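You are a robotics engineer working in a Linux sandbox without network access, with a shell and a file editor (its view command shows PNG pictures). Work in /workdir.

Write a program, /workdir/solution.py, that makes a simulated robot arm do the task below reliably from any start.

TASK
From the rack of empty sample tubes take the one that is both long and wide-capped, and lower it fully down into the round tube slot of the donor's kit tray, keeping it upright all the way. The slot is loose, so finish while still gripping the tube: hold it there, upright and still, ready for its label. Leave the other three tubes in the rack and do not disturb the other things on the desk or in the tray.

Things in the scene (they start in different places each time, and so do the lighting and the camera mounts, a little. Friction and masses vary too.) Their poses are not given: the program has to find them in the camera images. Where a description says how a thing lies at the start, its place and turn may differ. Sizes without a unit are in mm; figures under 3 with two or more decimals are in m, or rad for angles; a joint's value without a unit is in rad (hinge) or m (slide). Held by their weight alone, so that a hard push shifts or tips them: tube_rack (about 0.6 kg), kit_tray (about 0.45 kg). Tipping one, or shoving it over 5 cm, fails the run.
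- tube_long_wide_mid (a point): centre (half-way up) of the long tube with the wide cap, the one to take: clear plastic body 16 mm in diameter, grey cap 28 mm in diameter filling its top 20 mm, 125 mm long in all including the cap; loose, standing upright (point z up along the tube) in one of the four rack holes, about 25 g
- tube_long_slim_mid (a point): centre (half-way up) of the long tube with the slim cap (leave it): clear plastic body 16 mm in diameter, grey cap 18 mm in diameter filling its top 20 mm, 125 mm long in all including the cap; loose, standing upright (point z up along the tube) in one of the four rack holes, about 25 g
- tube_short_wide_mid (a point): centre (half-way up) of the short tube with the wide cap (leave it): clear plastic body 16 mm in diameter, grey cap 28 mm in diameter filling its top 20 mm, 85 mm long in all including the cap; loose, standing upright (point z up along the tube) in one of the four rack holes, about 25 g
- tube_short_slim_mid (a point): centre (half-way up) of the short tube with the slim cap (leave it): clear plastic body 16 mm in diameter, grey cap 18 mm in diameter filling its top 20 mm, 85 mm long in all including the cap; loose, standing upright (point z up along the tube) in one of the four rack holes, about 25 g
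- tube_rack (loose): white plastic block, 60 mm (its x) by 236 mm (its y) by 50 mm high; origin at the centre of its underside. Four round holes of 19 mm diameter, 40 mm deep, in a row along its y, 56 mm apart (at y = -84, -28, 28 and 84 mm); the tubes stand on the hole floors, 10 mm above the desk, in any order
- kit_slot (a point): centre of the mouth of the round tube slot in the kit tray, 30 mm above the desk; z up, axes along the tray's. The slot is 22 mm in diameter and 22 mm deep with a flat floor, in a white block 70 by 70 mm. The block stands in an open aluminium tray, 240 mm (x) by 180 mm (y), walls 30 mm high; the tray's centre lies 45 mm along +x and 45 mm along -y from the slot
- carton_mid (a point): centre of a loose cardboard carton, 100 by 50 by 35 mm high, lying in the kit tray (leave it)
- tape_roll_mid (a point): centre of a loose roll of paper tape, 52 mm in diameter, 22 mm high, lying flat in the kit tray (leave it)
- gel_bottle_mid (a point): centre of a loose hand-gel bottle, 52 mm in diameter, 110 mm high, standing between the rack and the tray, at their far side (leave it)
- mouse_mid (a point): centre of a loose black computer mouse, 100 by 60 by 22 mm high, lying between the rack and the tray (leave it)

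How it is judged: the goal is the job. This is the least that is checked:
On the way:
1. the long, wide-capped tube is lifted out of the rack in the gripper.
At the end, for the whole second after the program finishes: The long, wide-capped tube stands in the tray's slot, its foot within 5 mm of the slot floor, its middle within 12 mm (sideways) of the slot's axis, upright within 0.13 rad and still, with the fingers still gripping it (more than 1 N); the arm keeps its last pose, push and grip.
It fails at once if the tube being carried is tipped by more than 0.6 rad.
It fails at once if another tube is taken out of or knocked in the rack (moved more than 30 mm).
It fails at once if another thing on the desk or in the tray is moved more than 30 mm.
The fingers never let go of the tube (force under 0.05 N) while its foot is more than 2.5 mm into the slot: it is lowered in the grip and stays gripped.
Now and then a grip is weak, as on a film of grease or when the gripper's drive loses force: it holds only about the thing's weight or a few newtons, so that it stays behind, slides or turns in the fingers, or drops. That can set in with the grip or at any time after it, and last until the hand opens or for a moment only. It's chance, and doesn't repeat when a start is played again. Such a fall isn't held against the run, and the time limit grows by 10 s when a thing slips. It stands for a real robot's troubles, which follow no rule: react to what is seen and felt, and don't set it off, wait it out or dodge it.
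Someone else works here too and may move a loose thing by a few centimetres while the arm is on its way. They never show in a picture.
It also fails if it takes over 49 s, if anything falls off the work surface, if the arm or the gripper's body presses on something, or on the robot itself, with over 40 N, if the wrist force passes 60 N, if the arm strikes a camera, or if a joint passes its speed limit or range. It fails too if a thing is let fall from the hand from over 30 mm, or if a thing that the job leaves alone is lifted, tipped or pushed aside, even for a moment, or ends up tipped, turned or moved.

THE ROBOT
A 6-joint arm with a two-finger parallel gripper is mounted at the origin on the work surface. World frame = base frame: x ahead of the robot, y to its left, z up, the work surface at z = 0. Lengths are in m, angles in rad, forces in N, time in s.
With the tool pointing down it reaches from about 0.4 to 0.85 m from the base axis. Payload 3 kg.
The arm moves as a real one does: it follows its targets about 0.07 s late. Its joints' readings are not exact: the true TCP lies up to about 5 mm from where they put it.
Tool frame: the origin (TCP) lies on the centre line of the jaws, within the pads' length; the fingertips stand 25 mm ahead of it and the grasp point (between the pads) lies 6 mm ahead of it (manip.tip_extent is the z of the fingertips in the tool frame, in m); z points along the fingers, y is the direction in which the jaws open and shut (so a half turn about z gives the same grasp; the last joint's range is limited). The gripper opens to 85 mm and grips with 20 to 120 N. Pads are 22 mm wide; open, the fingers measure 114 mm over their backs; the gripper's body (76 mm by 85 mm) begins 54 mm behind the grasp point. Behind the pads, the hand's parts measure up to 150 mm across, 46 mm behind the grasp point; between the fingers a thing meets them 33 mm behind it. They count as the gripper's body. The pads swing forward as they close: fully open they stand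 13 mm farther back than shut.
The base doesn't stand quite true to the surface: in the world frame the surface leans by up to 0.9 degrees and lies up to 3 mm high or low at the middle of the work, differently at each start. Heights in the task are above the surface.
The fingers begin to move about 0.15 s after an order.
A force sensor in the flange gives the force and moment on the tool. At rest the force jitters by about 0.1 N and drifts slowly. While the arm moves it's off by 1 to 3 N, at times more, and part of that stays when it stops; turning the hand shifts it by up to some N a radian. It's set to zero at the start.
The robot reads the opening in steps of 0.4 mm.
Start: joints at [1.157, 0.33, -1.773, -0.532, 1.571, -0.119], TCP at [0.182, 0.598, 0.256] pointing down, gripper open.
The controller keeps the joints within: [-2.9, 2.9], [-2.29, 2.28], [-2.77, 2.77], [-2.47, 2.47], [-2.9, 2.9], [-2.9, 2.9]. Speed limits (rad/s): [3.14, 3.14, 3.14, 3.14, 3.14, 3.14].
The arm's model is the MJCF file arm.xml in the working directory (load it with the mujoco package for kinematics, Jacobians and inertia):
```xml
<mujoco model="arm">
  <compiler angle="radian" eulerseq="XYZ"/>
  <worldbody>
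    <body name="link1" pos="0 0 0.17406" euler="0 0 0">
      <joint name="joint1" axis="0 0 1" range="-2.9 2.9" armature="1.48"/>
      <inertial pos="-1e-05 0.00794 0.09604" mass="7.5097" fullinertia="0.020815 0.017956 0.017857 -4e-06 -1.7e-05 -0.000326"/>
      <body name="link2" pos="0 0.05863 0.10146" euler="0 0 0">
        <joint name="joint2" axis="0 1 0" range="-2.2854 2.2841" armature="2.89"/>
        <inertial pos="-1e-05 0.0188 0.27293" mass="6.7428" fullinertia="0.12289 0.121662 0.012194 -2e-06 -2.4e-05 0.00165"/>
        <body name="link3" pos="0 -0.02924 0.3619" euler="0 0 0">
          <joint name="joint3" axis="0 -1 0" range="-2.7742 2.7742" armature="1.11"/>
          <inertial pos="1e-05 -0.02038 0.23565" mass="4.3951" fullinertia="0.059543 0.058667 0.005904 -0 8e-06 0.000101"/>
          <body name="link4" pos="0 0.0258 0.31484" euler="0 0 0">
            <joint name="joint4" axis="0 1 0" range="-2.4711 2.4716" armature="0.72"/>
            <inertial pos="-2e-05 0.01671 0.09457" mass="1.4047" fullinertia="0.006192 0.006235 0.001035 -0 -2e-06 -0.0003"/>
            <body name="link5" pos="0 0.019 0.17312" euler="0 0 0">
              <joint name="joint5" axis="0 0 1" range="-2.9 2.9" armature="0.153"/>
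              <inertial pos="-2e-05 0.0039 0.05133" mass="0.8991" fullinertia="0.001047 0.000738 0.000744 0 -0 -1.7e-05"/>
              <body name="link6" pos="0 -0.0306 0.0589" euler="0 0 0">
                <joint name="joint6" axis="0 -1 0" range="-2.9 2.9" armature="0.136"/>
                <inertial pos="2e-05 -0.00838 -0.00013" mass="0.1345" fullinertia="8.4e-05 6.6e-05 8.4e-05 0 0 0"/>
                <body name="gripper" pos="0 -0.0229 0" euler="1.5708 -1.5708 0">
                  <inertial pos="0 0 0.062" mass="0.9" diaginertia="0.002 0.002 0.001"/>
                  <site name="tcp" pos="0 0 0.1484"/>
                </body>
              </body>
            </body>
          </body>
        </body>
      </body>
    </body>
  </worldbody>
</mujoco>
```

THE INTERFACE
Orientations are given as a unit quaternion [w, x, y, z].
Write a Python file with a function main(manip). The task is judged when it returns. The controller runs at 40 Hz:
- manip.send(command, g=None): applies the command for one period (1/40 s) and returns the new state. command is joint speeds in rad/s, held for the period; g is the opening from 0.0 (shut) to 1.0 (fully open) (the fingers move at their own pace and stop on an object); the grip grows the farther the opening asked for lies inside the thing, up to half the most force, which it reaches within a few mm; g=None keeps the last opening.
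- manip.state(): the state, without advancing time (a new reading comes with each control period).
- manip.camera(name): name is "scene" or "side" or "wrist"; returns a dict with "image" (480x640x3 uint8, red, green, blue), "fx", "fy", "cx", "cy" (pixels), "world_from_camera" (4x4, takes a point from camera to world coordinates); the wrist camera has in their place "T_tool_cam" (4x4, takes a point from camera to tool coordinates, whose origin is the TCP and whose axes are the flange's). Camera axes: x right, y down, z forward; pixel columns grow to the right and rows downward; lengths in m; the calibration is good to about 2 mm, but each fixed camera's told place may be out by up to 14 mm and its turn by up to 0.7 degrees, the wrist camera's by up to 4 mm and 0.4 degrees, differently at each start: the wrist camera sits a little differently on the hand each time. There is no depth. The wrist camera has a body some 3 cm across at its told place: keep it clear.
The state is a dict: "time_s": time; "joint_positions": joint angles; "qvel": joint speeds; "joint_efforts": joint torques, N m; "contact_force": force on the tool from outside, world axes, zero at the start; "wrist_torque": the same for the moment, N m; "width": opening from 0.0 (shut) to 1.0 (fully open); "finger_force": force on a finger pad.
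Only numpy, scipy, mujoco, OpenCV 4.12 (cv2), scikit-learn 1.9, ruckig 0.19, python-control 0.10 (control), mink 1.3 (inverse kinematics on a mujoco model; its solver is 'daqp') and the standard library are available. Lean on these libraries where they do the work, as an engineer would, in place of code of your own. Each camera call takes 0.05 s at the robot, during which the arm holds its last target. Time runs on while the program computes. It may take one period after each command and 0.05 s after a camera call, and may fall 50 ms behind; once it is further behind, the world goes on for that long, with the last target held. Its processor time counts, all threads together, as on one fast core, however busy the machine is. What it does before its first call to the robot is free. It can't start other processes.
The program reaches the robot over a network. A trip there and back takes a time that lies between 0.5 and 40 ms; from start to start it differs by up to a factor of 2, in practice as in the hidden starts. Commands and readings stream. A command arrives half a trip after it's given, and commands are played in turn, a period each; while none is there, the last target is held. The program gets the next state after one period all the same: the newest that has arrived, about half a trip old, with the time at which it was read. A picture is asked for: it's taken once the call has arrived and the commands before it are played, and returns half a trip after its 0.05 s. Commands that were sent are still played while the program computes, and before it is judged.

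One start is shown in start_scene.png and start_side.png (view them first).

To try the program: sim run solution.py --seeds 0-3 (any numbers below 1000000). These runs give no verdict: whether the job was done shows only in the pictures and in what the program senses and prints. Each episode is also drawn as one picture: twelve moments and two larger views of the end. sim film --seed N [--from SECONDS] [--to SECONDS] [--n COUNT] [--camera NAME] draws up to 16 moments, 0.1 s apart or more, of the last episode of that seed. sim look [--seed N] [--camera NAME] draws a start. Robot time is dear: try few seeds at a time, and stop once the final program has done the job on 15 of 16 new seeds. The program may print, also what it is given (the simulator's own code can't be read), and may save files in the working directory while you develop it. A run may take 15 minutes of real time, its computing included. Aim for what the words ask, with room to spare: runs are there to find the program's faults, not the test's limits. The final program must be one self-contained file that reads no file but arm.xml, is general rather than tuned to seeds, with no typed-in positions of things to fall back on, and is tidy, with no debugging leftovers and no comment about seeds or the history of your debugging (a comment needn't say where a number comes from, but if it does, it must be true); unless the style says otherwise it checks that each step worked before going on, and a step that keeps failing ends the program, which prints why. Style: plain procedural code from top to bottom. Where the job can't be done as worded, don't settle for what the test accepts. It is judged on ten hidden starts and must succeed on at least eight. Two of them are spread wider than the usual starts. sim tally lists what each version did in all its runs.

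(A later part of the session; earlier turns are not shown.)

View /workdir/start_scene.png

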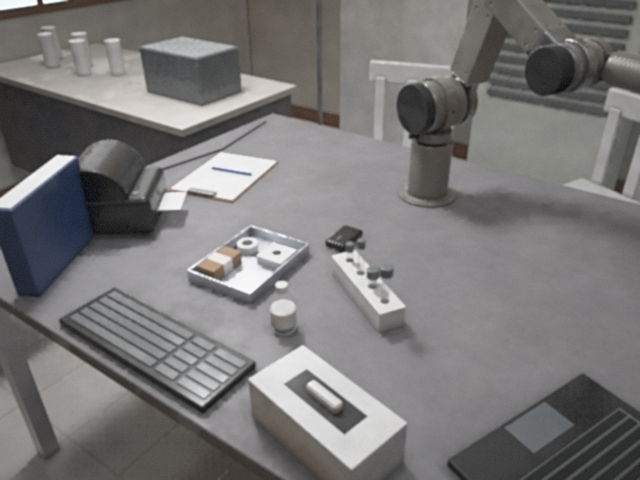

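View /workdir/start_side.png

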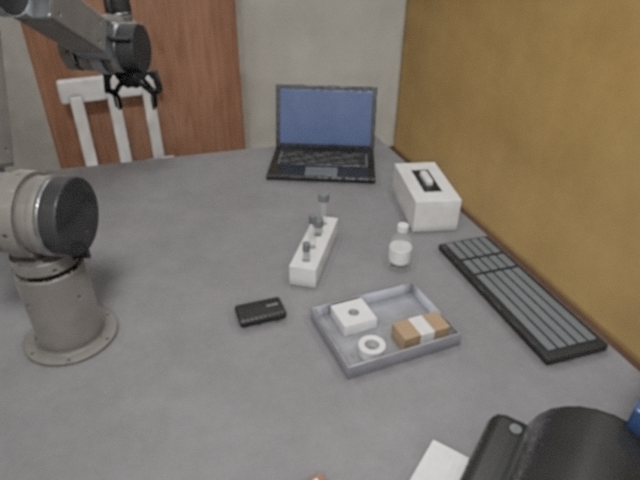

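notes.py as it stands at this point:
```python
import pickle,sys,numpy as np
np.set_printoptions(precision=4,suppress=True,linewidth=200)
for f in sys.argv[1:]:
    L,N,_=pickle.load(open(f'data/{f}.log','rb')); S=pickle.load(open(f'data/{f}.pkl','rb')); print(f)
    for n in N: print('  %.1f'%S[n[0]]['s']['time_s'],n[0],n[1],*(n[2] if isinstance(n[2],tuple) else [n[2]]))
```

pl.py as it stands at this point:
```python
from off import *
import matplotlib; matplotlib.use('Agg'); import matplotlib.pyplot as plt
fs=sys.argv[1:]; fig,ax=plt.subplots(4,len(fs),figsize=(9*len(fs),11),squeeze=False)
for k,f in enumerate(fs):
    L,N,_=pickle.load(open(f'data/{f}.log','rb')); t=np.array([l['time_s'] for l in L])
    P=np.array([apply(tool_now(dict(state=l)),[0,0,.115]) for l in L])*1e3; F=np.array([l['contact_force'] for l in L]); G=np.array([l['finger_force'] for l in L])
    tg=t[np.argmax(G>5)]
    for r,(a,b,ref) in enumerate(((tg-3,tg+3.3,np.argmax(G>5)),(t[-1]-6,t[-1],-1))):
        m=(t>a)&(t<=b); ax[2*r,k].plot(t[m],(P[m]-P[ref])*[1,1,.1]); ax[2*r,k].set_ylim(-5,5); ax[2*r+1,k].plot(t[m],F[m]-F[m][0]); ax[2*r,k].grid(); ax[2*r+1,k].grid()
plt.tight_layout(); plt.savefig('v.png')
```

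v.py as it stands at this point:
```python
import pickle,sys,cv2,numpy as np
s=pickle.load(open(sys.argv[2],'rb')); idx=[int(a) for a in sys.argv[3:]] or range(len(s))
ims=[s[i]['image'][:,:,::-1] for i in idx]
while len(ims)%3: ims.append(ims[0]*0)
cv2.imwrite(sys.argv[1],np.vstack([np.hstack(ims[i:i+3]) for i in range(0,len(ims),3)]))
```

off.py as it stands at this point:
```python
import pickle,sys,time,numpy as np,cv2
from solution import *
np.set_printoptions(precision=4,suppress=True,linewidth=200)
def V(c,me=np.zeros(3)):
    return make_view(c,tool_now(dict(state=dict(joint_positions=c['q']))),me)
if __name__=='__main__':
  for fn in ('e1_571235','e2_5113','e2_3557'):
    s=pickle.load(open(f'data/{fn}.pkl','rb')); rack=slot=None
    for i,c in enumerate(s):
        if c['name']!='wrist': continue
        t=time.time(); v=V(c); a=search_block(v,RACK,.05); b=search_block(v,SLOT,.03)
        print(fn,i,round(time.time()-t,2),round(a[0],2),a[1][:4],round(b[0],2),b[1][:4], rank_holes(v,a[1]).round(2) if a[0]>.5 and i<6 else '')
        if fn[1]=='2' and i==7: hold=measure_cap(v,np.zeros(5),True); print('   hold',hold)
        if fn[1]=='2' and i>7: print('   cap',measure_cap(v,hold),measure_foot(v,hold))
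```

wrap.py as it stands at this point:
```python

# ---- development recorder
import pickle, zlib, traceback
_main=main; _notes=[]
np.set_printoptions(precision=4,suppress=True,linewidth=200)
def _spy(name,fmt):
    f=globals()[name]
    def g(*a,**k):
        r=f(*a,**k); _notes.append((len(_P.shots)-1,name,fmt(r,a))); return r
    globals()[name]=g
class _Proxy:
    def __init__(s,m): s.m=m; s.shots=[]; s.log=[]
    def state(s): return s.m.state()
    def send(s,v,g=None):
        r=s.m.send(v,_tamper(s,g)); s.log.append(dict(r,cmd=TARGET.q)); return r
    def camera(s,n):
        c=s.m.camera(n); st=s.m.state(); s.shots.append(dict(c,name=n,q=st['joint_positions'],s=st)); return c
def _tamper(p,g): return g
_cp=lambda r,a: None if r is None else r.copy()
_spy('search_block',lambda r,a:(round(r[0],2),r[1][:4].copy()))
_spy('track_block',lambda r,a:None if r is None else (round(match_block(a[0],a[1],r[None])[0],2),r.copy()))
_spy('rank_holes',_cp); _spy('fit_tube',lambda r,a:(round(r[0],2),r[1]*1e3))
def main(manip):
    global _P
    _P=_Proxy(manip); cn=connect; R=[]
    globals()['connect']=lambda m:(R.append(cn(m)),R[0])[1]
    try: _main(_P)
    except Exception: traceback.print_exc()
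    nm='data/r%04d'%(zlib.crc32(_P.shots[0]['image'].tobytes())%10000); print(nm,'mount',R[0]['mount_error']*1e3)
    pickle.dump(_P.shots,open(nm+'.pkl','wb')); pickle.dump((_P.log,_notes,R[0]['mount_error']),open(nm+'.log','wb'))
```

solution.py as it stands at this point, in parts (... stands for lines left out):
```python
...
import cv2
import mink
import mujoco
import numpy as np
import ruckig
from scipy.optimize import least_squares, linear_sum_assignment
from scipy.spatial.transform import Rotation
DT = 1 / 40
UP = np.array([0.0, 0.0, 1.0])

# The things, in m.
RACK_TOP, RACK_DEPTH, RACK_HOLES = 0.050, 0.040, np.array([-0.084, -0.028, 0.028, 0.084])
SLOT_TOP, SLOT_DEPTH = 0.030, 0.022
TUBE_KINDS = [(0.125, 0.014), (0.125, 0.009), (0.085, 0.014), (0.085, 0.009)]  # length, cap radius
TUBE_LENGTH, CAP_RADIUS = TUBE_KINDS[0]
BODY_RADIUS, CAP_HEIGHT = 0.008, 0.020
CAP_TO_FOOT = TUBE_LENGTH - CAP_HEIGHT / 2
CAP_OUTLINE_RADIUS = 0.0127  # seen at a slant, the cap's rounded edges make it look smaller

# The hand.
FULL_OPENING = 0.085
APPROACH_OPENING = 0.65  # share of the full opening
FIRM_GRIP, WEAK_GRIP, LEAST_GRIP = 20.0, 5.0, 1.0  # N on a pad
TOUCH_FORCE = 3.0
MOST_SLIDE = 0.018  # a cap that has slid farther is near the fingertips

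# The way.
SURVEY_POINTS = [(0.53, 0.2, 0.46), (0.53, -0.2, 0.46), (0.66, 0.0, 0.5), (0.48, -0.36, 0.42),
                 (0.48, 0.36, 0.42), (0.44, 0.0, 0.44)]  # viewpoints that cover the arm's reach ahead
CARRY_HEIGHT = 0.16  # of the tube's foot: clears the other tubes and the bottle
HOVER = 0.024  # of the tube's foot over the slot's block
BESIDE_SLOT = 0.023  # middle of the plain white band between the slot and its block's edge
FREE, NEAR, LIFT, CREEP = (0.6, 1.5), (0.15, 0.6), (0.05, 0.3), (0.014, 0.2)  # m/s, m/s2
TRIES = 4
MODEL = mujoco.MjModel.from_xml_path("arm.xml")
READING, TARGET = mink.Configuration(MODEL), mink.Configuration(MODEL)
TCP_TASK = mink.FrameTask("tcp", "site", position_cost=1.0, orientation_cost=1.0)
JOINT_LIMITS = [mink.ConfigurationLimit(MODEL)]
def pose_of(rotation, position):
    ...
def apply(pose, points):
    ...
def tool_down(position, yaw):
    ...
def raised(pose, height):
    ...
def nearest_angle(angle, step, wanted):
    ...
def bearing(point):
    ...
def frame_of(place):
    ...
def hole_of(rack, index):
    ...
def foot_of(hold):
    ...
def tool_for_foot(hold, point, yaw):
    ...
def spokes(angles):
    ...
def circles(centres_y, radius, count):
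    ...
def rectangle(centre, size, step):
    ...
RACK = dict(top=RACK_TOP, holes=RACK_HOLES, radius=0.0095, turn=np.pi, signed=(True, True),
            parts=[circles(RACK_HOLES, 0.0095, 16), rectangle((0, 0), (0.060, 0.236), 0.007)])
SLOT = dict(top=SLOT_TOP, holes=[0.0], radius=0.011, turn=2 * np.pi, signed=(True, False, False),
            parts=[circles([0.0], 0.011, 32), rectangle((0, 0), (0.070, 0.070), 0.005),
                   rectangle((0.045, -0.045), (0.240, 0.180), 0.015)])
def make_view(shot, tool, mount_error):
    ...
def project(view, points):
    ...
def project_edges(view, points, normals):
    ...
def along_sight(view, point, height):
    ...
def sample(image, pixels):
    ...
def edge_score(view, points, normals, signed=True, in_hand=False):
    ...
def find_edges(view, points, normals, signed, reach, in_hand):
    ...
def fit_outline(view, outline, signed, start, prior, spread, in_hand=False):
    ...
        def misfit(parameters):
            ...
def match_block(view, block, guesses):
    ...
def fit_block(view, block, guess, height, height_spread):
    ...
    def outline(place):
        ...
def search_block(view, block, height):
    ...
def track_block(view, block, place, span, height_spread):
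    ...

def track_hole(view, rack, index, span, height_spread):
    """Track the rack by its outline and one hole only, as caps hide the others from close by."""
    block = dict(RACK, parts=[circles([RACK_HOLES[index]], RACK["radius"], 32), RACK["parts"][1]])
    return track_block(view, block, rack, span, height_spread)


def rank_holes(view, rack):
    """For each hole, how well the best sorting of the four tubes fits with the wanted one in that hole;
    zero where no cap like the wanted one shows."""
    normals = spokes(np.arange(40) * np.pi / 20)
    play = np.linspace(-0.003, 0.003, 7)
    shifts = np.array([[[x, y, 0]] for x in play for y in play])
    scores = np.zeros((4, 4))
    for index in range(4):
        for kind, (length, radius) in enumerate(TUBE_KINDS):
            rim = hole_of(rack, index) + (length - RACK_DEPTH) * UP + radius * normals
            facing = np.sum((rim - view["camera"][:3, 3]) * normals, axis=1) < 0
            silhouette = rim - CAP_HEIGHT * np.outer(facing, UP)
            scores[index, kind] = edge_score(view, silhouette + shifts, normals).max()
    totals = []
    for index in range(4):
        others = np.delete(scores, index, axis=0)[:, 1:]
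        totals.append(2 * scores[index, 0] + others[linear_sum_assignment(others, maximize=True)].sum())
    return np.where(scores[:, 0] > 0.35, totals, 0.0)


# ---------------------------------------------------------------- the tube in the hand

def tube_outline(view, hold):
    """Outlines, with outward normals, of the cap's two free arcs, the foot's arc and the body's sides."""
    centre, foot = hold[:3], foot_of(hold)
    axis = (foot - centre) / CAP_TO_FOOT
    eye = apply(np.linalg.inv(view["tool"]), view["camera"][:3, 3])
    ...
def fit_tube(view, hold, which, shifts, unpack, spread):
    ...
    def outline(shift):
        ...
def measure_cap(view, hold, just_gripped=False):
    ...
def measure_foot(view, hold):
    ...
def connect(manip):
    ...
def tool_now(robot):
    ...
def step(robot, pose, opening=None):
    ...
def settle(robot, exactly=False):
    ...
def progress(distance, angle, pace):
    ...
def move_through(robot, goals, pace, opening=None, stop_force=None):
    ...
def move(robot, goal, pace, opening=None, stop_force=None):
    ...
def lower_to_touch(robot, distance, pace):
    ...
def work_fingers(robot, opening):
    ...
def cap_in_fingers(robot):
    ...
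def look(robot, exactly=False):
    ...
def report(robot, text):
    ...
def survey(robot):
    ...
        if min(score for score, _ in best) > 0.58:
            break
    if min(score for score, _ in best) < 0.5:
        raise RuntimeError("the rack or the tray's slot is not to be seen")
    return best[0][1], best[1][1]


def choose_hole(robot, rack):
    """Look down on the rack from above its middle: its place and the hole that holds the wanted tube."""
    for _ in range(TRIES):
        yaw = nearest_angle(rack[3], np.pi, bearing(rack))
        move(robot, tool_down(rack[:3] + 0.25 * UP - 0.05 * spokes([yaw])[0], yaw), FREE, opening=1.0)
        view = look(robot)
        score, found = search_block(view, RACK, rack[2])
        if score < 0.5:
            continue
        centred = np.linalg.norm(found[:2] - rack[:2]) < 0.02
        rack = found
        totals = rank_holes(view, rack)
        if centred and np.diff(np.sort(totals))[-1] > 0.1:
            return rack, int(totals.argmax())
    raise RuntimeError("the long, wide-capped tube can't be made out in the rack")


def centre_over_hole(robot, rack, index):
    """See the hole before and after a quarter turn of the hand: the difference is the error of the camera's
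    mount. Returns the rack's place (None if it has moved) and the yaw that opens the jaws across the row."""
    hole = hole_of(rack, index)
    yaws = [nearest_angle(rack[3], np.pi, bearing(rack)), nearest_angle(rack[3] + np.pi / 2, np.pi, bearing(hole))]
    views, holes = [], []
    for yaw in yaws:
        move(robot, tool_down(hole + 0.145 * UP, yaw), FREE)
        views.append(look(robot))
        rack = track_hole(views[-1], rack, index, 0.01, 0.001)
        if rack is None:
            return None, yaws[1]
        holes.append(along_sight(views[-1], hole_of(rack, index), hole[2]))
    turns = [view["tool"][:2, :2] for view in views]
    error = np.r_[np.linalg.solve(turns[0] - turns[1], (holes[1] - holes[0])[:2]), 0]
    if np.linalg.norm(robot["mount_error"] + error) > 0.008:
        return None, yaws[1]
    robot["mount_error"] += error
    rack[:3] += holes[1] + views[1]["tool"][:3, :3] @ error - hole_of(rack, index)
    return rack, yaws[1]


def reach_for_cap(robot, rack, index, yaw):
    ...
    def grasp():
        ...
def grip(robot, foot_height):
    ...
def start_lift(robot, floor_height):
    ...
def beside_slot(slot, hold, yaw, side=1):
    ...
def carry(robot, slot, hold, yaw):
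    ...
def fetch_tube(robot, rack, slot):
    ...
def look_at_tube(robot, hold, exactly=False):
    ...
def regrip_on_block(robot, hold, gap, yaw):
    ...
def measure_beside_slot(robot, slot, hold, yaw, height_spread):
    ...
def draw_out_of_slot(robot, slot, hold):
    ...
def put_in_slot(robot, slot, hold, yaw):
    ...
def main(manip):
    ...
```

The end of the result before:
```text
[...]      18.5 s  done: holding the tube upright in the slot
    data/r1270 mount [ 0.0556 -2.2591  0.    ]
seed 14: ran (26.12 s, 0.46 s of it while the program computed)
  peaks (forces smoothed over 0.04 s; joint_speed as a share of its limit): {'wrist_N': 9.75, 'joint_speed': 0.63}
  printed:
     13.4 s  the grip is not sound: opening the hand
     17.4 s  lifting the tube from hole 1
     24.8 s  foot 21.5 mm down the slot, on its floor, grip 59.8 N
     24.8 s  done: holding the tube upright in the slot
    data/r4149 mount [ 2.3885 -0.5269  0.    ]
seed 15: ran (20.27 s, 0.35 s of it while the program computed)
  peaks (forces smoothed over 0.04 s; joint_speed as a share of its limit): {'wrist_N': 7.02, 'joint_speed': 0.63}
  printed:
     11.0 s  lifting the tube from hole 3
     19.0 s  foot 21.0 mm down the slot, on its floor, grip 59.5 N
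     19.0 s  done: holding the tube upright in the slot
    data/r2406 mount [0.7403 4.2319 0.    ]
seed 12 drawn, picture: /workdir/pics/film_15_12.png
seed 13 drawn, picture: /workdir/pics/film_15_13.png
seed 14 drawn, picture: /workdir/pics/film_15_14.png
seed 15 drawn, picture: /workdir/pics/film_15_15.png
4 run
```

```bash
cd /workdir; python notes.py r7777 r4149 r2406; python - <<'E'
import pickle
for f,a,b in (('r7777',9,20),('r4149',9,15)):
    L=pickle.load(open(f'/workdir/data/{f}.log','rb'))[0]
    print([(round(l['time_s'],1),round(l['finger_force'],1),round(l['contact_force'][2].item(),1)) for l in L[::5] if a<l['time_s']<b])
E
python pl.py r7777 r2406; python v.py v2.png data/r7777.pkl -4 -3 -2 -1
```

View /workdir/v.png

View /workdir/pics/film_15_12.png

```text
r7777
  1.8 0 search_block 0.7 [ 0.5503 -0.1663  0.0493  3.065 ]
  1.8 0 search_block 0.78 [0.5039 0.3723 0.0322 6.0387]
  3.4 1 search_block 0.62 [ 0.5545 -0.162   0.0527  3.064 ]
  3.4 1 rank_holes [0.     2.8102 2.5797 3.0879]
  4.6 2 track_block 0.66 [ 0.5562 -0.1617  0.054   3.0627  0.0032 -0.0002  0.0003]
  6.2 3 track_block 0.69 [ 0.556  -0.163   0.0536  3.0641 -0.0002  0.      0.0004]
  7.0 4 track_block 0.69 [ 0.5552 -0.1626  0.0531  3.0644 -0.0023 -0.0004  0.0004]
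  9.5 5 track_block 0.68 [ 0.5555 -0.163   0.0538  3.0648 -0.0038  0.      0.0004]
  10.2 6 fit_tube 0.74 [-0.3477  0.1131 -0.1337 -0.3477  0.1131]
  11.2 7 fit_tube 0.72 [-0.3477  0.1131 -0.4966 -0.3477  0.1131]
  14.5 8 fit_tube 0.77 [-0.3477  0.1131 -0.3303 -0.3477  0.1131]
  14.5 8 track_block 0.76 [0.5038 0.3708 0.03   6.0403 0.0004 0.0007 0.0006]
  14.5 8 fit_tube 0.52 [-0.3477  0.1131 -0.3303 -0.5467 -0.1236]
  16.1 9 fit_tube 0.79 [-0.3477  0.1131 -0.3317 -0.5467 -0.1235]
  16.1 9 track_block 0.7 [ 0.5028  0.3711  0.0298  6.0401 -0.0001 -0.0002  0.0001]
  19.3 10 fit_tube 0.79 [-0.3477  0.1131 -6.8664 -0.5467 -0.1235]
r4149
  1.7 0 search_block 0.65 [ 0.5916 -0.1575  0.0494  0.4455]
  1.7 0 search_block 0.76 [0.4185 0.1691 0.0295 0.1217]
  3.5 1 search_block 0.62 [ 0.5948 -0.1558  0.0497  0.447 ]
  3.5 1 rank_holes [2.9177 2.5266 0.     2.5875]
  4.7 2 track_block 0.61 [ 0.5961 -0.1557  0.051   0.4443  0.0016 -0.0004  0.0003]
  6.3 3 track_block 0.69 [ 0.5962 -0.1527  0.0505  0.4457 -0.0011 -0.      0.0004]
  7.1 4 track_block 0.72 [ 0.5976 -0.1546  0.0502  0.4464 -0.002  -0.001   0.0004]
  9.8 5 track_block 0.71 [ 0.598  -0.1548  0.0508  0.4459 -0.003  -0.0013  0.0004]
  10.5 6 fit_tube 0.65 [ 0.2385 -0.0724  0.0895  0.2385 -0.0724]
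  11.5 7 fit_tube 0.7 [ 0.2385 -0.0724 -0.2217  0.2385 -0.0724]
  16.4 8 fit_tube 0.61 [ 0.5469 -0.6886  0.0347  0.5469 -0.6886]
  17.4 9 fit_tube 0.71 [ 0.5469 -0.6886  2.0262  0.5469 -0.6886]
  20.5 10 fit_tube 0.65 [ 0.5469 -0.6886  2.7718  0.5469 -0.6886]
  20.5 10 track_block 0.75 [ 0.4198  0.1683  0.0271  0.1198  0.0005 -0.0014  0.0001]
  20.5 10 fit_tube 0.54 [ 0.5469 -0.6886  2.7718  0.1414 -0.127 ]
  22.2 11 fit_tube 0.69 [ 0.5469 -0.6886  2.8667  0.1414 -0.127 ]
  22.2 11 track_block 0.71 [ 0.42    0.1685  0.0271  0.1218  0.0005 -0.0007  0.0002]
  24.8 12 fit_tube 0.77 [ 0.5469 -0.6886  2.8142  0.1414 -0.127 ]
r2406
  1.8 0 search_block 0.67 [0.4499 0.2844 0.0524 2.9898]
  1.8 0 search_block 0.79 [ 0.6207 -0.1036  0.0221  6.186 ]
  3.3 1 search_block 0.61 [0.4508 0.283  0.0495 2.9874]
  3.3 1 rank_holes [0.     0.     3.4846 2.6371]
  4.5 2 track_block 0.64 [ 0.4518  0.2829  0.0506  2.9873  0.0094 -0.0012  0.0004]
  6.1 3 track_block 0.69 [0.4474 0.2788 0.0501 2.988  0.001  0.0003 0.0004]
  6.9 4 track_block 0.69 [0.4519 0.279  0.0502 2.9878 0.0021 0.0006 0.0004]
  9.3 5 track_block 0.75 [0.4524 0.2796 0.0511 2.9882 0.0023 0.0016 0.0004]
  10.0 6 fit_tube 0.62 [ 1.213  -0.3814 -0.1764  1.213  -0.3814]
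  11.0 7 fit_tube 0.66 [ 1.213  -0.3814 -0.2765  1.213  -0.3814]
  14.0 8 fit_tube 0.72 [ 1.213  -0.3814 -0.4871  1.213  -0.3814]
  14.0 8 track_block 0.74 [ 0.6262 -0.1041  0.0264  6.1809  0.0008 -0.0005  0.0002]
  14.8 9 fit_tube 0.7 [ 1.2131 -0.3813 -0.4866  1.2131 -0.3813]
  14.8 9 track_block 0.75 [ 0.6265 -0.1036  0.0267  6.1825 -0.     -0.0025  0.0002]
  14.8 9 fit_tube 0.62 [ 1.2131 -0.3813 -0.4866  0.5016 -0.2677]
  16.4 10 fit_tube 0.78 [ 1.2131 -0.3813 -0.4906  0.5016 -0.2677]
  16.4 10 track_block 0.71 [ 0.6268 -0.1039  0.0268  6.1808  0.0012  0.0004  0.0002]
  19.0 11 fit_tube 0.78 [ 1.2131 -0.3813 -0.6179  0.5016 -0.2677]
[(9.1, 0.0, 0.2), (9.2, 0.0, 0.2), (9.4, 0.0, 0.1), (9.6, 0.0, 0.1), (9.7, 0.0, -0.1), (9.8, 0.0, -0.1), (9.9, 58.9, 0.4), (10.1, 58.9, -0.2), (10.2, 20.8, -0.1), (10.4, 20.5, -0.6), (10.5, 20.5, -0.7), (10.6, 20.5, -0.8), (10.8, 20.5, -0.4), (10.9, 20.5, -0.3), (11.0, 20.5, -0.3), (11.1, 20.5, -0.6), (11.3, 20.5, -0.6), (11.4, 20.5, -0.9), (11.6, 20.5, 0.0), (11.7, 20.5, 0.1), (11.8, 20.5, -0.3), (11.9, 20.5, -1.5), (12.1, 20.5, -0.6), (12.2, 20.5, -0.7), (12.3, 20.5, 1.7), (12.4, 20.5, 1.1), (12.6, 20.5, -0.3), (12.7, 20.5, -1.0), (12.8, 20.5, 0.6), (12.9, 20.5, -1.1), (13.1, 20.5, -0.9), (13.2, 20.5, -1.3), (13.3, 20.5, -2.8), (13.4, 20.5, -1.0), (13.6, 20.5, 0.1), (13.7, 20.5, -1.4), (13.8, 20.5, 1.6), (13.9, 20.5, -1.1), (14.1, 20.5, -1.1), (14.2, 20.5, 0.0), (14.3, 20.5, 0.3), (14.6, 20.5, -0.1), (14.7, 20.5, 0.1), (14.8, 20.5, 1.0), (14.9, 20.5, -0.7), (15.1, 20.5, -0.6), (15.2, 20.5, -0.2), (15.3, 20.5, -0.1), (15.4, 20.5, 0.2), (15.6, 20.5, -0.7), (15.7, 20.5, -0.2), (15.8, 20.5, -0.1), (15.9, 20.5, -0.1), (16.1, 20.5, 0.1), (16.3, 20.5, 0.4), (16.4, 20.5, 0.2), (16.5, 20.5, -0.2), (16.6, 20.5, 0.1), (16.8, 20.5, 0.4), (16.9, 20.5, 0.4), (17.0, 20.5, 0.1), (17.1, 20.5, -0.3), (17.3, 20.5, -0.3), (17.4, 20.5, 0.2), (17.5, 20.5, 0.2), (17.6, 20.5, 0.1), (17.8, 20.5, -0.0), (17.9, 20.5, 0.3), (18.0, 20.5, 0.3), (18.1, 20.5, -0.1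), (18.3, 20.5, -0.1), (18.4, 20.7, 2.7), (18.5, 20.5, 2.4), (18.6, 20.5, 2.5), (18.8, 20.5, 2.7), (18.9, 19.8, 2.4), (19.0, 19.8, 2.6), (19.1, 19.8, 2.6)]
[(9.1, 0.0, -0.2), (9.2, 0.0, -0.2), (9.3, 0.0, 0.0), (9.4, 0.0, -0.0), (9.6, 0.0, -0.1), (9.7, 0.0, 0.0), (9.9, 0.0, -0.4), (10.0, 0.0, -0.3), (10.1, 0.0, -0.3), (10.2, 58.8, -0.2), (10.4, 58.8, -0.3), (10.6, 58.8, -0.5), (10.7, 58.9, -1.0), (10.8, 58.9, -0.8), (10.9, 58.9, -0.4), (11.1, 58.9, 0.2), (11.2, 58.9, -0.5), (11.3, 58.9, -0.9), (11.5, 1.4, -0.6), (11.6, 1.6, -0.4), (11.8, 1.9, -0.2), (11.9, 2.0, -0.2), (12.0, 2.5, 0.5), (12.1, 2.0, 0.0), (12.3, 1.3, 0.1), (12.4, 1.5, 0.3), (12.5, 1.9, 0.2), (12.6, 2.0, 0.7), (12.8, 2.1, 0.5), (12.9, 2.2, 0.3), (13.0, 2.2, 0.2), (13.1, 1.9, 0.2), (13.3, 1.8, 0.3), (13.4, 1.8, 0.4), (13.5, 1.8, 0.3), (13.6, 0.0, 0.4), (13.8, 0.0, 0.2), (13.9, 0.0, 0.2), (14.0, 0.0, 0.3), (14.1, 0.0, 0.2), (14.3, 0.0, 0.1), (14.4, 0.0, -0.3), (14.5, 0.0, -0.2), (14.6, 0.0, -0.2), (14.8, 0.0, 0.1), (14.9, 0.0, 0.0)]
```

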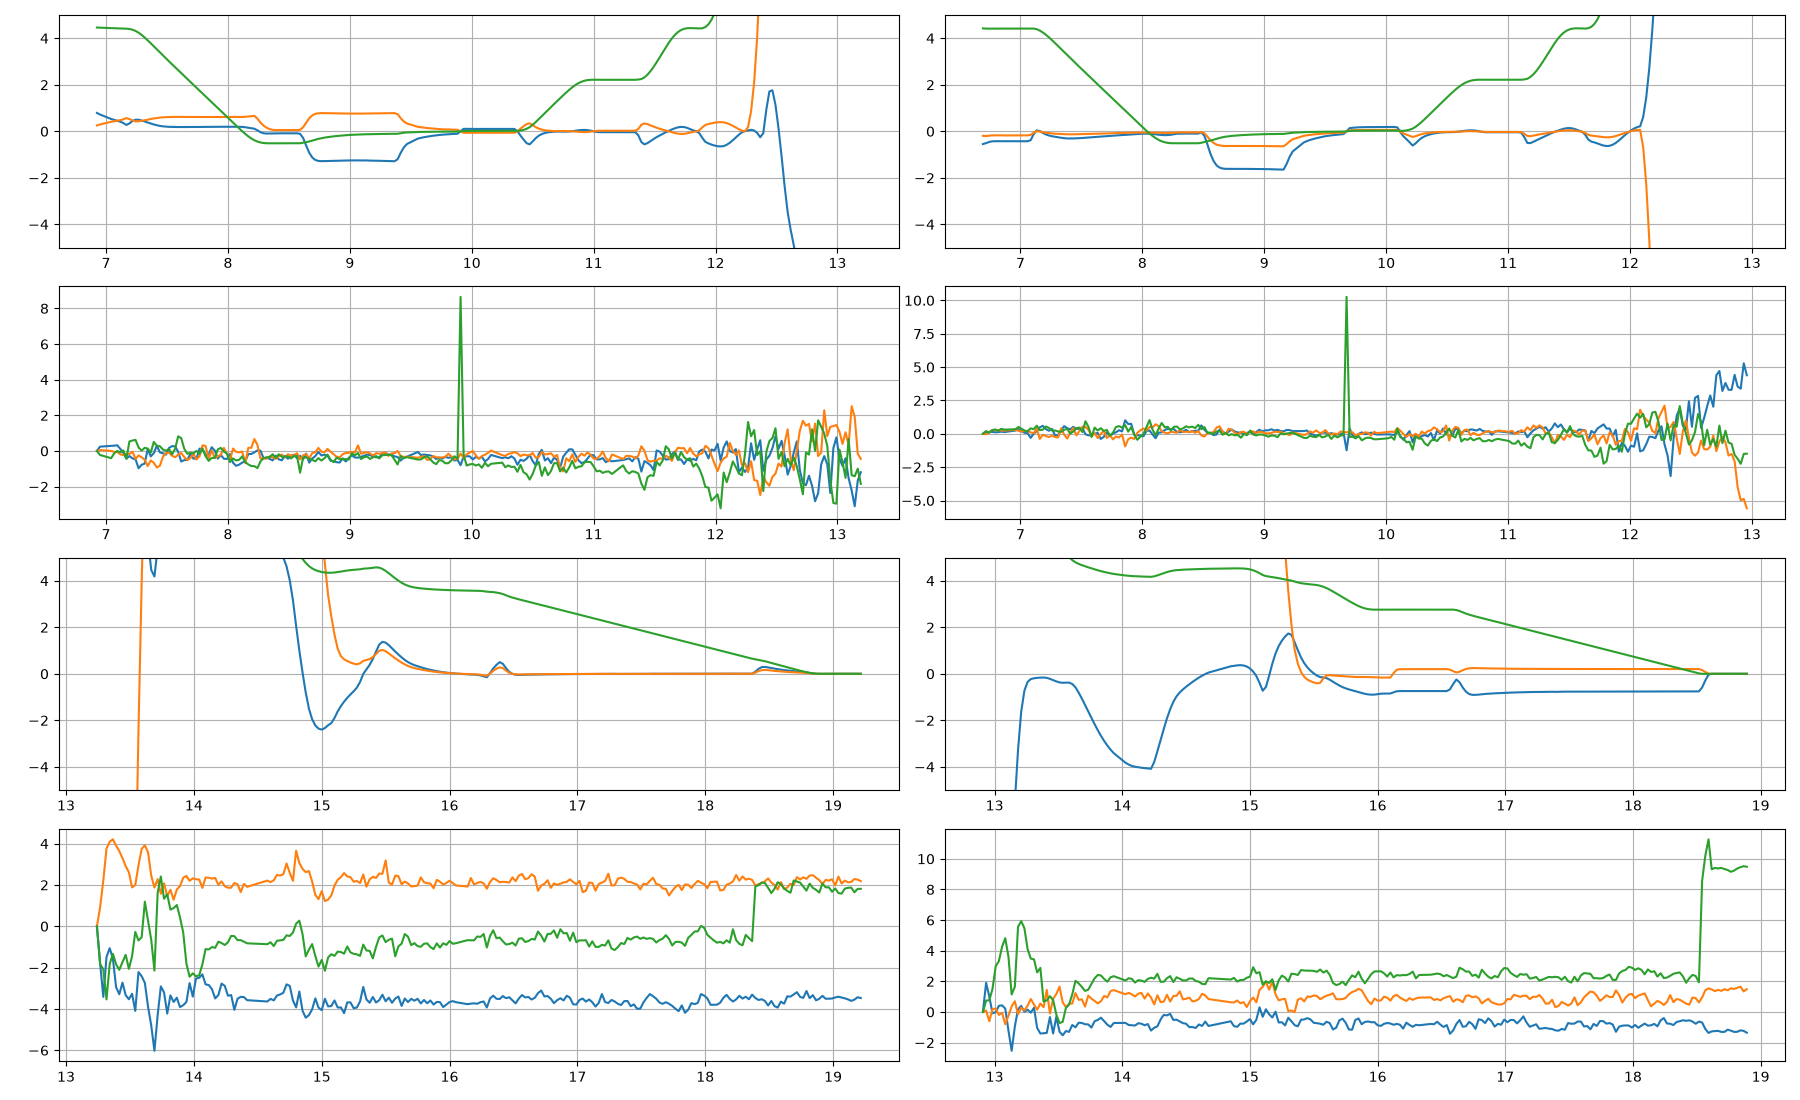

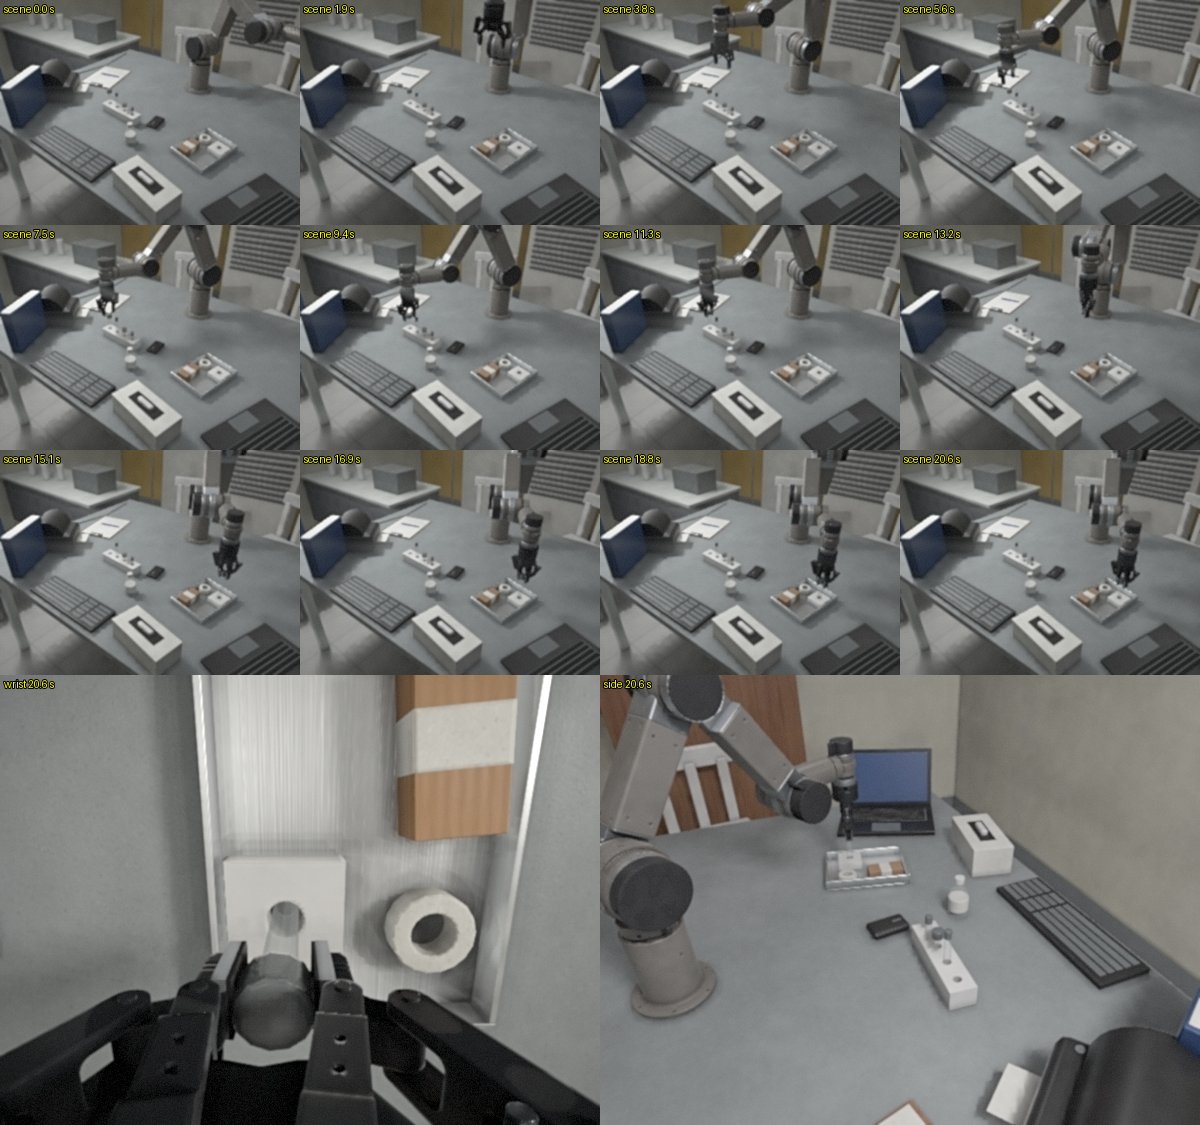

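```bash
cd /workdir; cat > off3.py <<'E'
from off import *
import glob,solution
rows=[];row2=[]
for f in ('r7777','r4149','r1330'):
    S=pickle.load(open(f'data/{f}.pkl','rb')); L,N,me=pickle.load(open(f'data/{f}.log','rb'))
    i=[n[0] for n in N if n[1]=='rank_holes'][0]
    rows.append(np.hstack([S[k]['image'][60:420,:,::-1] for k in (i,i+1,i+2)]))
S=pickle.load(open(f'data/r4149.pkl','rb')); L,N,me=pickle.load(open(f'data/r4149.log','rb'))
for k,_,r in [n for n in N if n[1]=='fit_tube']:
    v=V(S[k],me); im=cv2.resize(S[k]['image'][200:420,245:365,::-1],None,fx=2,fy=2,interpolation=cv2.INTER_CUBIC)
    for p,n in tube_outline(v,r[1]/1e3):
        for u in (project(v,p)-[245,200]+.5)*2: cv2.circle(im,tuple(int(a) for a in u),1,(0,0,255),-1)
    row2.append(im)
cv2.imwrite('v.png',np.vstack(rows+[np.hstack(row2[:8])]))
E
python off3.py
```

View /workdir/v.png

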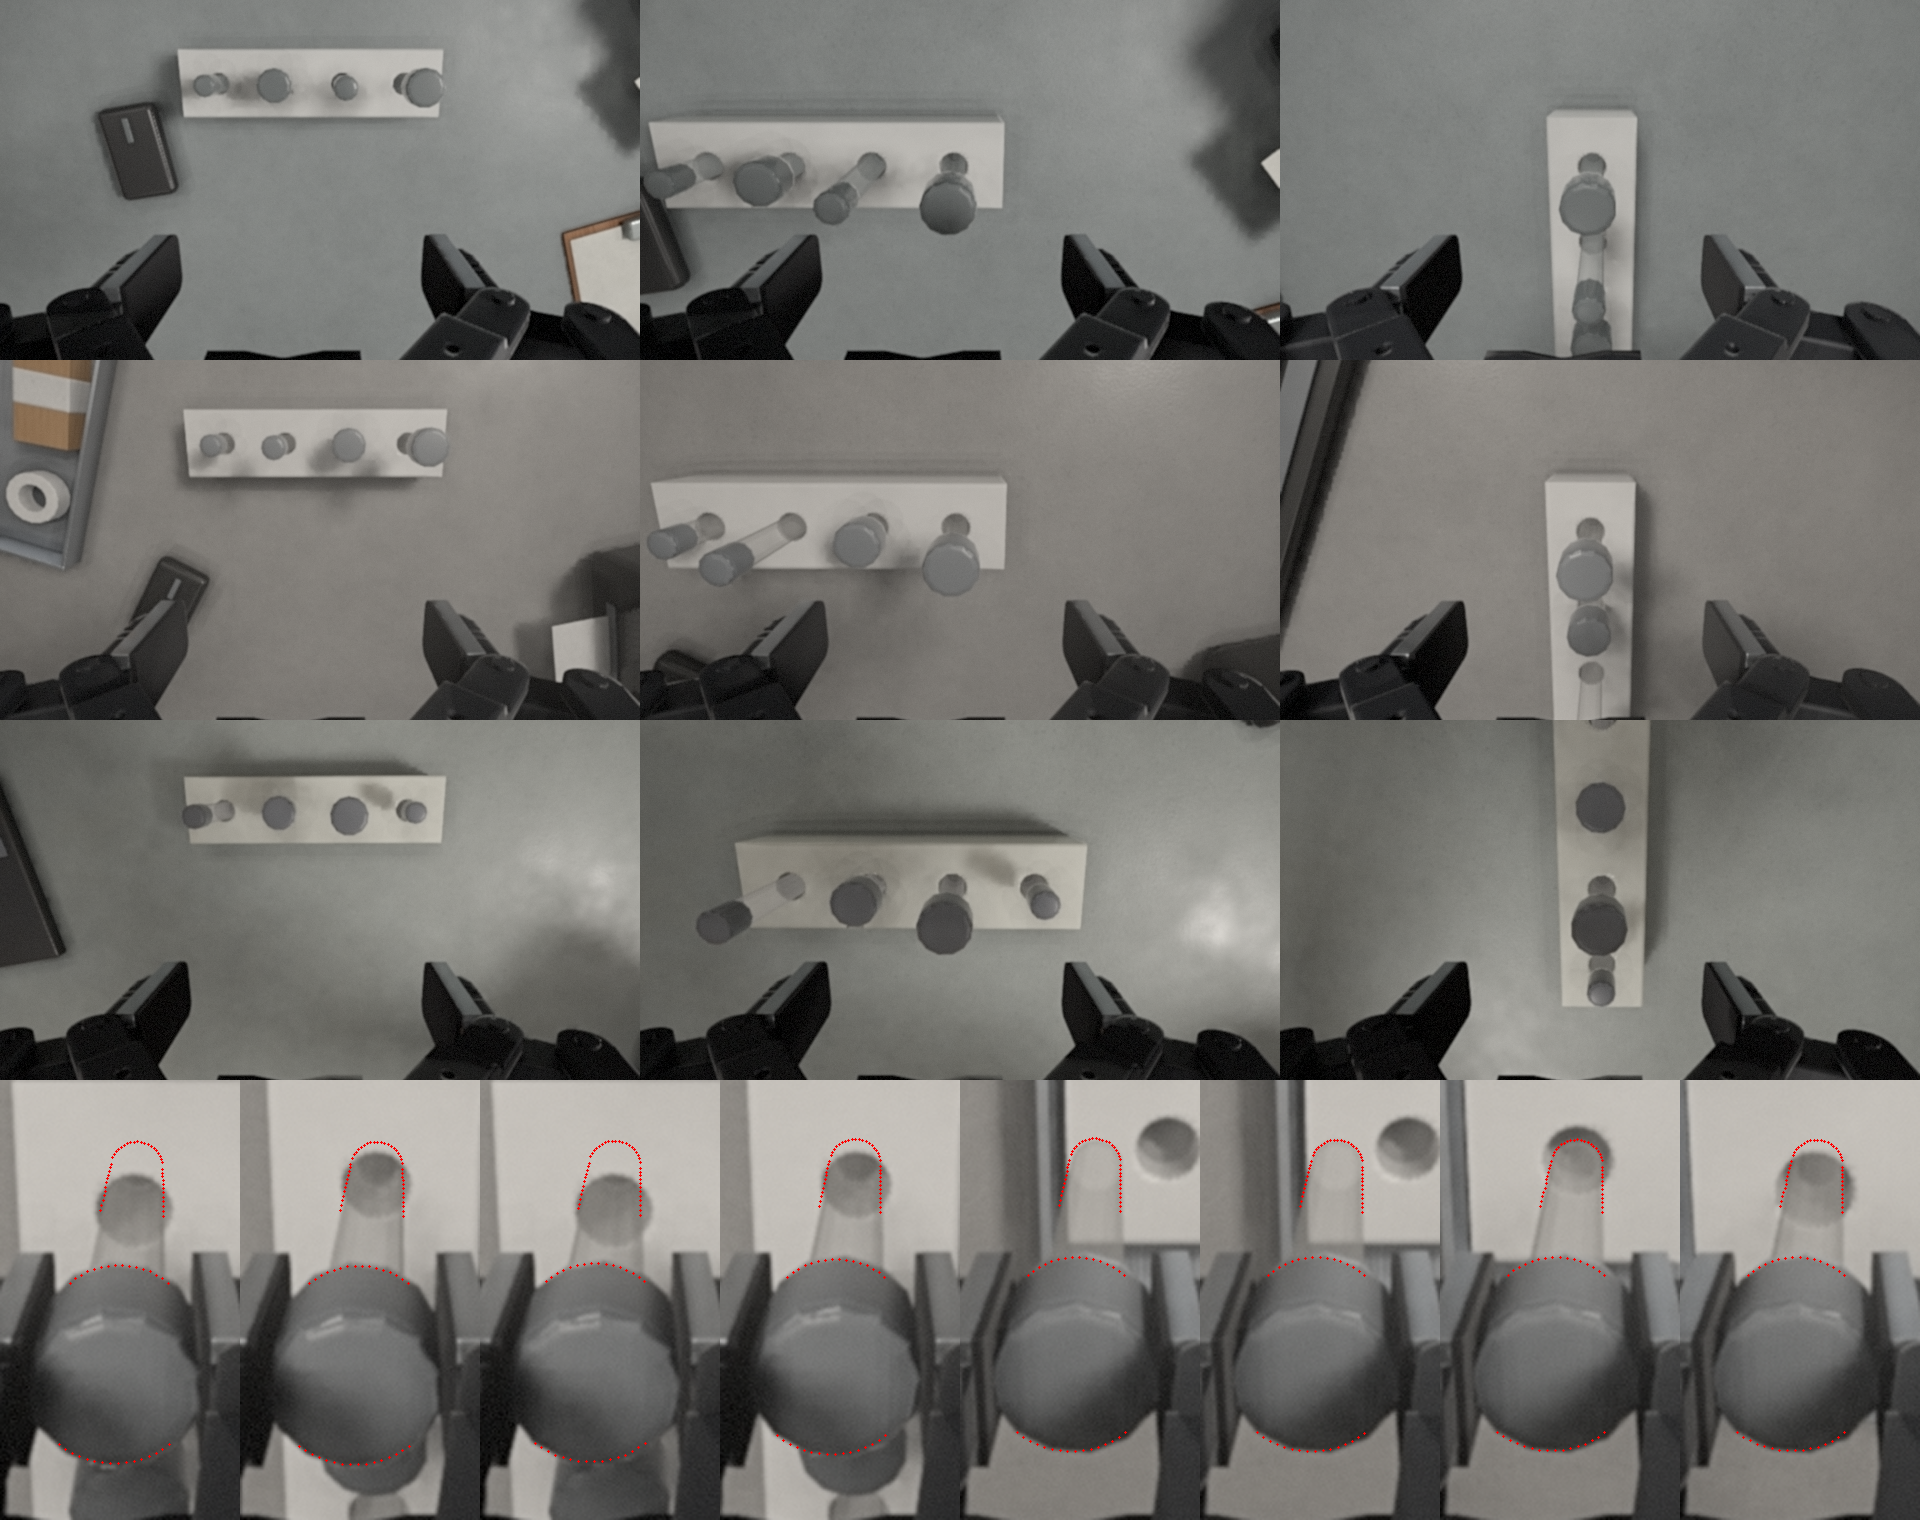

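```bash
cd /workdir; cat > off4.py <<'E'
from off import *
import glob
np.set_printoptions(precision=2)
def table(view,rack,pl,shrink,ch):
    normals = spokes(np.arange(40) * np.pi / 20); play=np.arange(-pl,pl+1e-6,.0005)
    shifts = np.array([[[x, y, 0]] for x in play for y in play]); sc=np.zeros((4,4))
    for i in range(4):
        for k,(length,radius) in enumerate(TUBE_KINDS):
            rim = hole_of(rack, i) + (length - RACK_DEPTH-ch) * UP + (radius-shrink) * normals
            facing = np.sum((rim - view["camera"][:3, 3]) * normals, axis=1) < 0
            sc[i,k]=edge_score(view, rim-(CAP_HEIGHT-2*ch)*np.outer(facing,UP)+shifts, normals).max()
    return sc
def tot(sc):
    t=[]
    for i in range(4):
        o=np.delete(sc,i,0)[:,1:]; t.append(2*sc[i,0]+o[linear_sum_assignment(o,maximize=True)].sum())
    t=np.array(t); return np.array([t.argmax(),np.diff(np.sort(t))[-1],sc[t.argmax(),0],np.delete(sc[:,0],t.argmax()).max()])
for f in sorted(glob.glob('data/r*.log')):
    S=pickle.load(open(f[:-3]+'pkl','rb')); L,N,me=pickle.load(open(f,'rb'))
    j=[j for j,n in enumerate(N) if n[1]=='rank_holes'][0]; i=N[j][0]
    v=V(S[i]); rack=search_block(v,RACK,N[j-1][2][1][2])[1]
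    a=table(v,rack,.002,.0003,.0015); vb=V(S[i+1]); b=table(vb,N[j+1][2][1],.002,.0003,.0015)
    vs=max((V(S[k]) for k in range(i)),key=lambda v:match_block(v,RACK,rack[None])[0]); c=table(vs,search_block(vs,RACK,rack[2])[1],.002,.0003,.0015)
    print(f[5:10],tot(table(v,rack,.003,0,0)),tot(a),tot(b),tot((a+b)/2),tot(c))
E
python off4.py
```

```text
r0020 [1.   1.11 0.78 0.32] [1.   1.25 0.8  0.33] [1.   1.13 0.58 0.21] [1.   1.21 0.69 0.27] [2.   0.35 0.55 0.19]
r1270 [0.   0.17 0.48 0.5 ] [0.   0.18 0.51 0.53] [0.   1.44 0.68 0.15] [0.   0.81 0.59 0.32] [2.   0.11 0.34 0.41]
r1330 [2.   0.69 0.8  0.47] [2.   0.69 0.82 0.51] [2.   1.54 0.81 0.22] [2.   1.11 0.81 0.37] [2.   1.05 0.71 0.35]
r2406 [2.   0.85 0.77 0.38] [2.   1.17 0.79 0.33] [2.   0.88 0.53 0.25] [2.   1.02 0.66 0.29] [2.   0.58 0.55 0.44]
r3226 [0.   0.22 0.45 0.43] [0.   0.27 0.48 0.43] [0.   1.08 0.56 0.21] [0.   0.67 0.52 0.28] [0.   0.87 0.57 0.24]
r4149 [0.   0.34 0.54 0.46] [0.   0.44 0.56 0.47] [0.   1.08 0.65 0.22] [0.   0.76 0.61 0.35] [2.   0.13 0.37 0.25]
r6923 [1.   1.17 0.79 0.3 ] [1.   1.37 0.81 0.31] [1.   0.76 0.46 0.29] [1.   1.07 0.63 0.3 ] [1.   0.63 0.48 0.24]
r7545 [0.   0.82 0.6  0.36] [0.   0.98 0.65 0.32] [0.   1.39 0.7  0.22] [0.   1.19 0.68 0.27] [0.   1.21 0.74 0.27]
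r7777 [3.   0.29 0.55 0.54] [3.   0.35 0.58 0.55] [3.   0.86 0.73 0.44] [3.   0.87 0.66 0.38] [0.   0.26 0.42 0.38]
r9255 [0.   0.47 0.53 0.43] [0.   0.48 0.56 0.46] [0.   1.24 0.61 0.23] [0.   0.88 0.59 0.32] [0.   0.01 0.6  0.68]
```

```bash
cd /workdir; python - <<'E'
s=open('solution.py').read()
def between(a,b,new):
    global s
    i=s.index(a); j=s.index(b,i) if b else len(s); s=s[:i]+new+s[j:]
def rep(a,b):
    global s
    assert s.count(a)==1,a
    s=s.replace(a,b)
rep("= 20.0, 5.0, 1.0  # N on a pad","= 45.0, 5.0, 1.0  # N on a pad; a sound grip gives about 60")
between("def rank_holes(","# ---------------------------------------------------------------- the tube in",'''def cap_scores(view, rack):
    """How well each hole (rows) shows the cap of each kind of tube (columns)."""
    normals = spokes(np.arange(40) * np.pi / 20)
    play = np.linspace(-0.002, 0.002, 9)
    shifts = np.array([[[x, y, 0]] for x in play for y in play])
    scores = np.zeros((4, 4))
    for index in range(4):
        for kind, (length, radius) in enumerate(TUBE_KINDS):
            rim = hole_of(rack, index) + (length - RACK_DEPTH - CAP_BEVEL) * UP + radius * normals
            facing = np.sum((rim - view["camera"][:3, 3]) * normals, axis=1) < 0
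            silhouette = rim - (CAP_HEIGHT - 2 * CAP_BEVEL) * np.outer(facing, UP)
            scores[index, kind] = edge_score(view, silhouette + shifts, normals).max()
    return scores


def wanted_hole(scores):
    """The hole of the long, wide-capped tube in the best sorting of all four tubes, or None if in doubt."""
    totals = []
    for index in range(4):
        others = np.delete(scores, index, axis=0)[:, 1:]
        totals.append(2 * scores[index, 0] + others[linear_sum_assignment(others, maximize=True)].sum())
    best = int(np.argmax(totals))
    return best if scores[best, 0] > 0.35 and np.diff(np.sort(totals))[-1] > 0.15 else None


''')
rep("CAP_HEIGHT = 0.008, 0.020","CAP_HEIGHT, CAP_BEVEL = 0.008, 0.020, 0.0015")
rep("the cap's rounded edges make","the cap's bevelled edges make")
between("def choose_hole(","def centre_over_hole(",'''def choose_hole(robot, rack):
    """The rack's place and the hole with the wanted tube. From straight above the caps stand out against
    the white rack; from a slant their heights show."""
    for _ in range(TRIES):
        yaw = nearest_angle(rack[3], np.pi, bearing(rack))
        move(robot, tool_down(rack[:3] + 0.25 * UP - 0.05 * spokes([yaw])[0], yaw), FREE, opening=1.0)
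        view = look(robot)
        score, found = search_block(view, RACK, rack[2])
        if score < 0.5:
            continue
        centred, rack = np.linalg.norm(found[:2] - rack[:2]) < 0.03, found
        if not centred:
            continue
        scores = cap_scores(view, rack)
        move(robot, tool_down(rack[:3] + 0.155 * UP, yaw), FREE)
        view = look(robot)
        found = track_block(view, RACK, rack, 0.004, 0.002)
        index = None if found is None else wanted_hole((scores + cap_scores(view, found)) / 2)
        if index is not None:
            return found, index
    raise RuntimeError("the long, wide-capped tube can't be made out in the rack")


''')
open('solution.py','w').write(s)
w=open('wrap.py').read().replace("_spy('rank_holes',_cp)","_spy('wanted_hole',lambda r,a:(r,a[0][:,0].round(2)))")
open('wrap.py','w').write(w)
E
cat > inj1.py <<'E'

# faults: rack estimate off by 3 cm at the pre-grasp, tray estimate off by 4 cm, weak force reading over the block
_st=dict(rack=0,weak=0)
_rc=reach_for_cap
def reach_for_cap(robot,rack,index,yaw):
    if not _st['rack']:
        _st['rack']=1; rack=rack.copy(); rack[:2]+=0.03*spokes([yaw])[0][:2]
    return _rc(robot,rack,index,yaw)
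_sv=survey
def survey(robot):
    r,s=_sv(robot); s[:2]+=[0.025,-0.03]; return r,s
_ca=carry
def carry(*a):
    y=_ca(*a); _st['weak']=1; return y
def _fake(r): return dict(r,finger_force=min(r['finger_force'],3.0)) if _st['weak'] else r
_s0,_t0=_Proxy.send,_Proxy.state
def _send(s,v,g=None):
    if g is not None and g>0.5: _st['weak']=0
    return _fake(_s0(s,v,g))
_Proxy.send=_send; _Proxy.state=lambda s:_fake(_t0(s))
E
cat > inj2.py <<'E'

# faults: a real slide on to the block (fingers eased briefly), then a foot estimate 5 mm off so that it meets the rim
_st=dict(n=0)
_ca=carry
def carry(robot,*a):
    y=_ca(robot,*a); settle(robot)
    for i in range(14): step(robot,robot['goal'],0.36)
    work_fingers(robot,0.0); return y
_mb=measure_beside_slot
def measure_beside_slot(*a):
    s,h,y=_mb(*a)
    if not _st['n']: _st['n']=1; h=h+[0.005,0,0,0.005,0]; _st['off']=True; _st['h']=h
    return s,h,y
_lt=look_at_tube
def look_at_tube(robot,hold,exactly=False):
    if _st.get('off'):
        _st['off']=False; v,h,f=_lt(robot,hold-[0.005,0,0,0.005,0],exactly); return v,h,apply(v['tool'],foot_of(_st['h']))
    return _lt(robot,hold,exactly)
E
cat solution.py wrap.py inj1.py > dev.py; sim run dev.py --seeds 16;cat solution.py wrap.py inj2.py > dev.py; sim run dev.py --seeds 17
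```

```text
seed 16: ran (34.89 s, 0.51 s of it while the program computed)
  peaks (forces smoothed over 0.04 s; joint_speed as a share of its limit): {'wrist_N': 7.68, 'joint_speed': 0.68}
  printed:
      7.9 s  the rack is not where it was seen: looking again
     18.9 s  lifting the tube from hole 4
     22.0 s  the slot is not where it was seen: looking again
     24.3 s  standing the tube on the slot's block for a fresh grip
     33.6 s  foot 22.3 mm down the slot, on its floor, grip 59.4 N
     33.6 s  done: holding the tube upright in the slot
    data/r6231 mount [2.8811 0.5613 0.    ]
seed 16 drawn, picture: /workdir/pics/film_16_16.png
1 run
seed 17: ran (25.07 s, 0.31 s of it while the program computed)
  peaks (forces smoothed over 0.04 s; joint_speed as a share of its limit): {'wrist_N': 13.02, 'joint_speed': 0.63}
  printed:
     11.5 s  lifting the tube from hole 4
     15.3 s  the tube has slid 25 mm in the fingers
     15.3 s  standing the tube on the slot's block for a fresh grip
     23.8 s  foot 23.0 mm down the slot, on its floor, grip 59.6 N
     23.8 s  done: holding the tube upright in the slot
    data/r5252 mount [-2.1322  0.4674  0.    ]
seed 17 drawn, picture: /workdir/pics/film_17_17.png
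1 run
```

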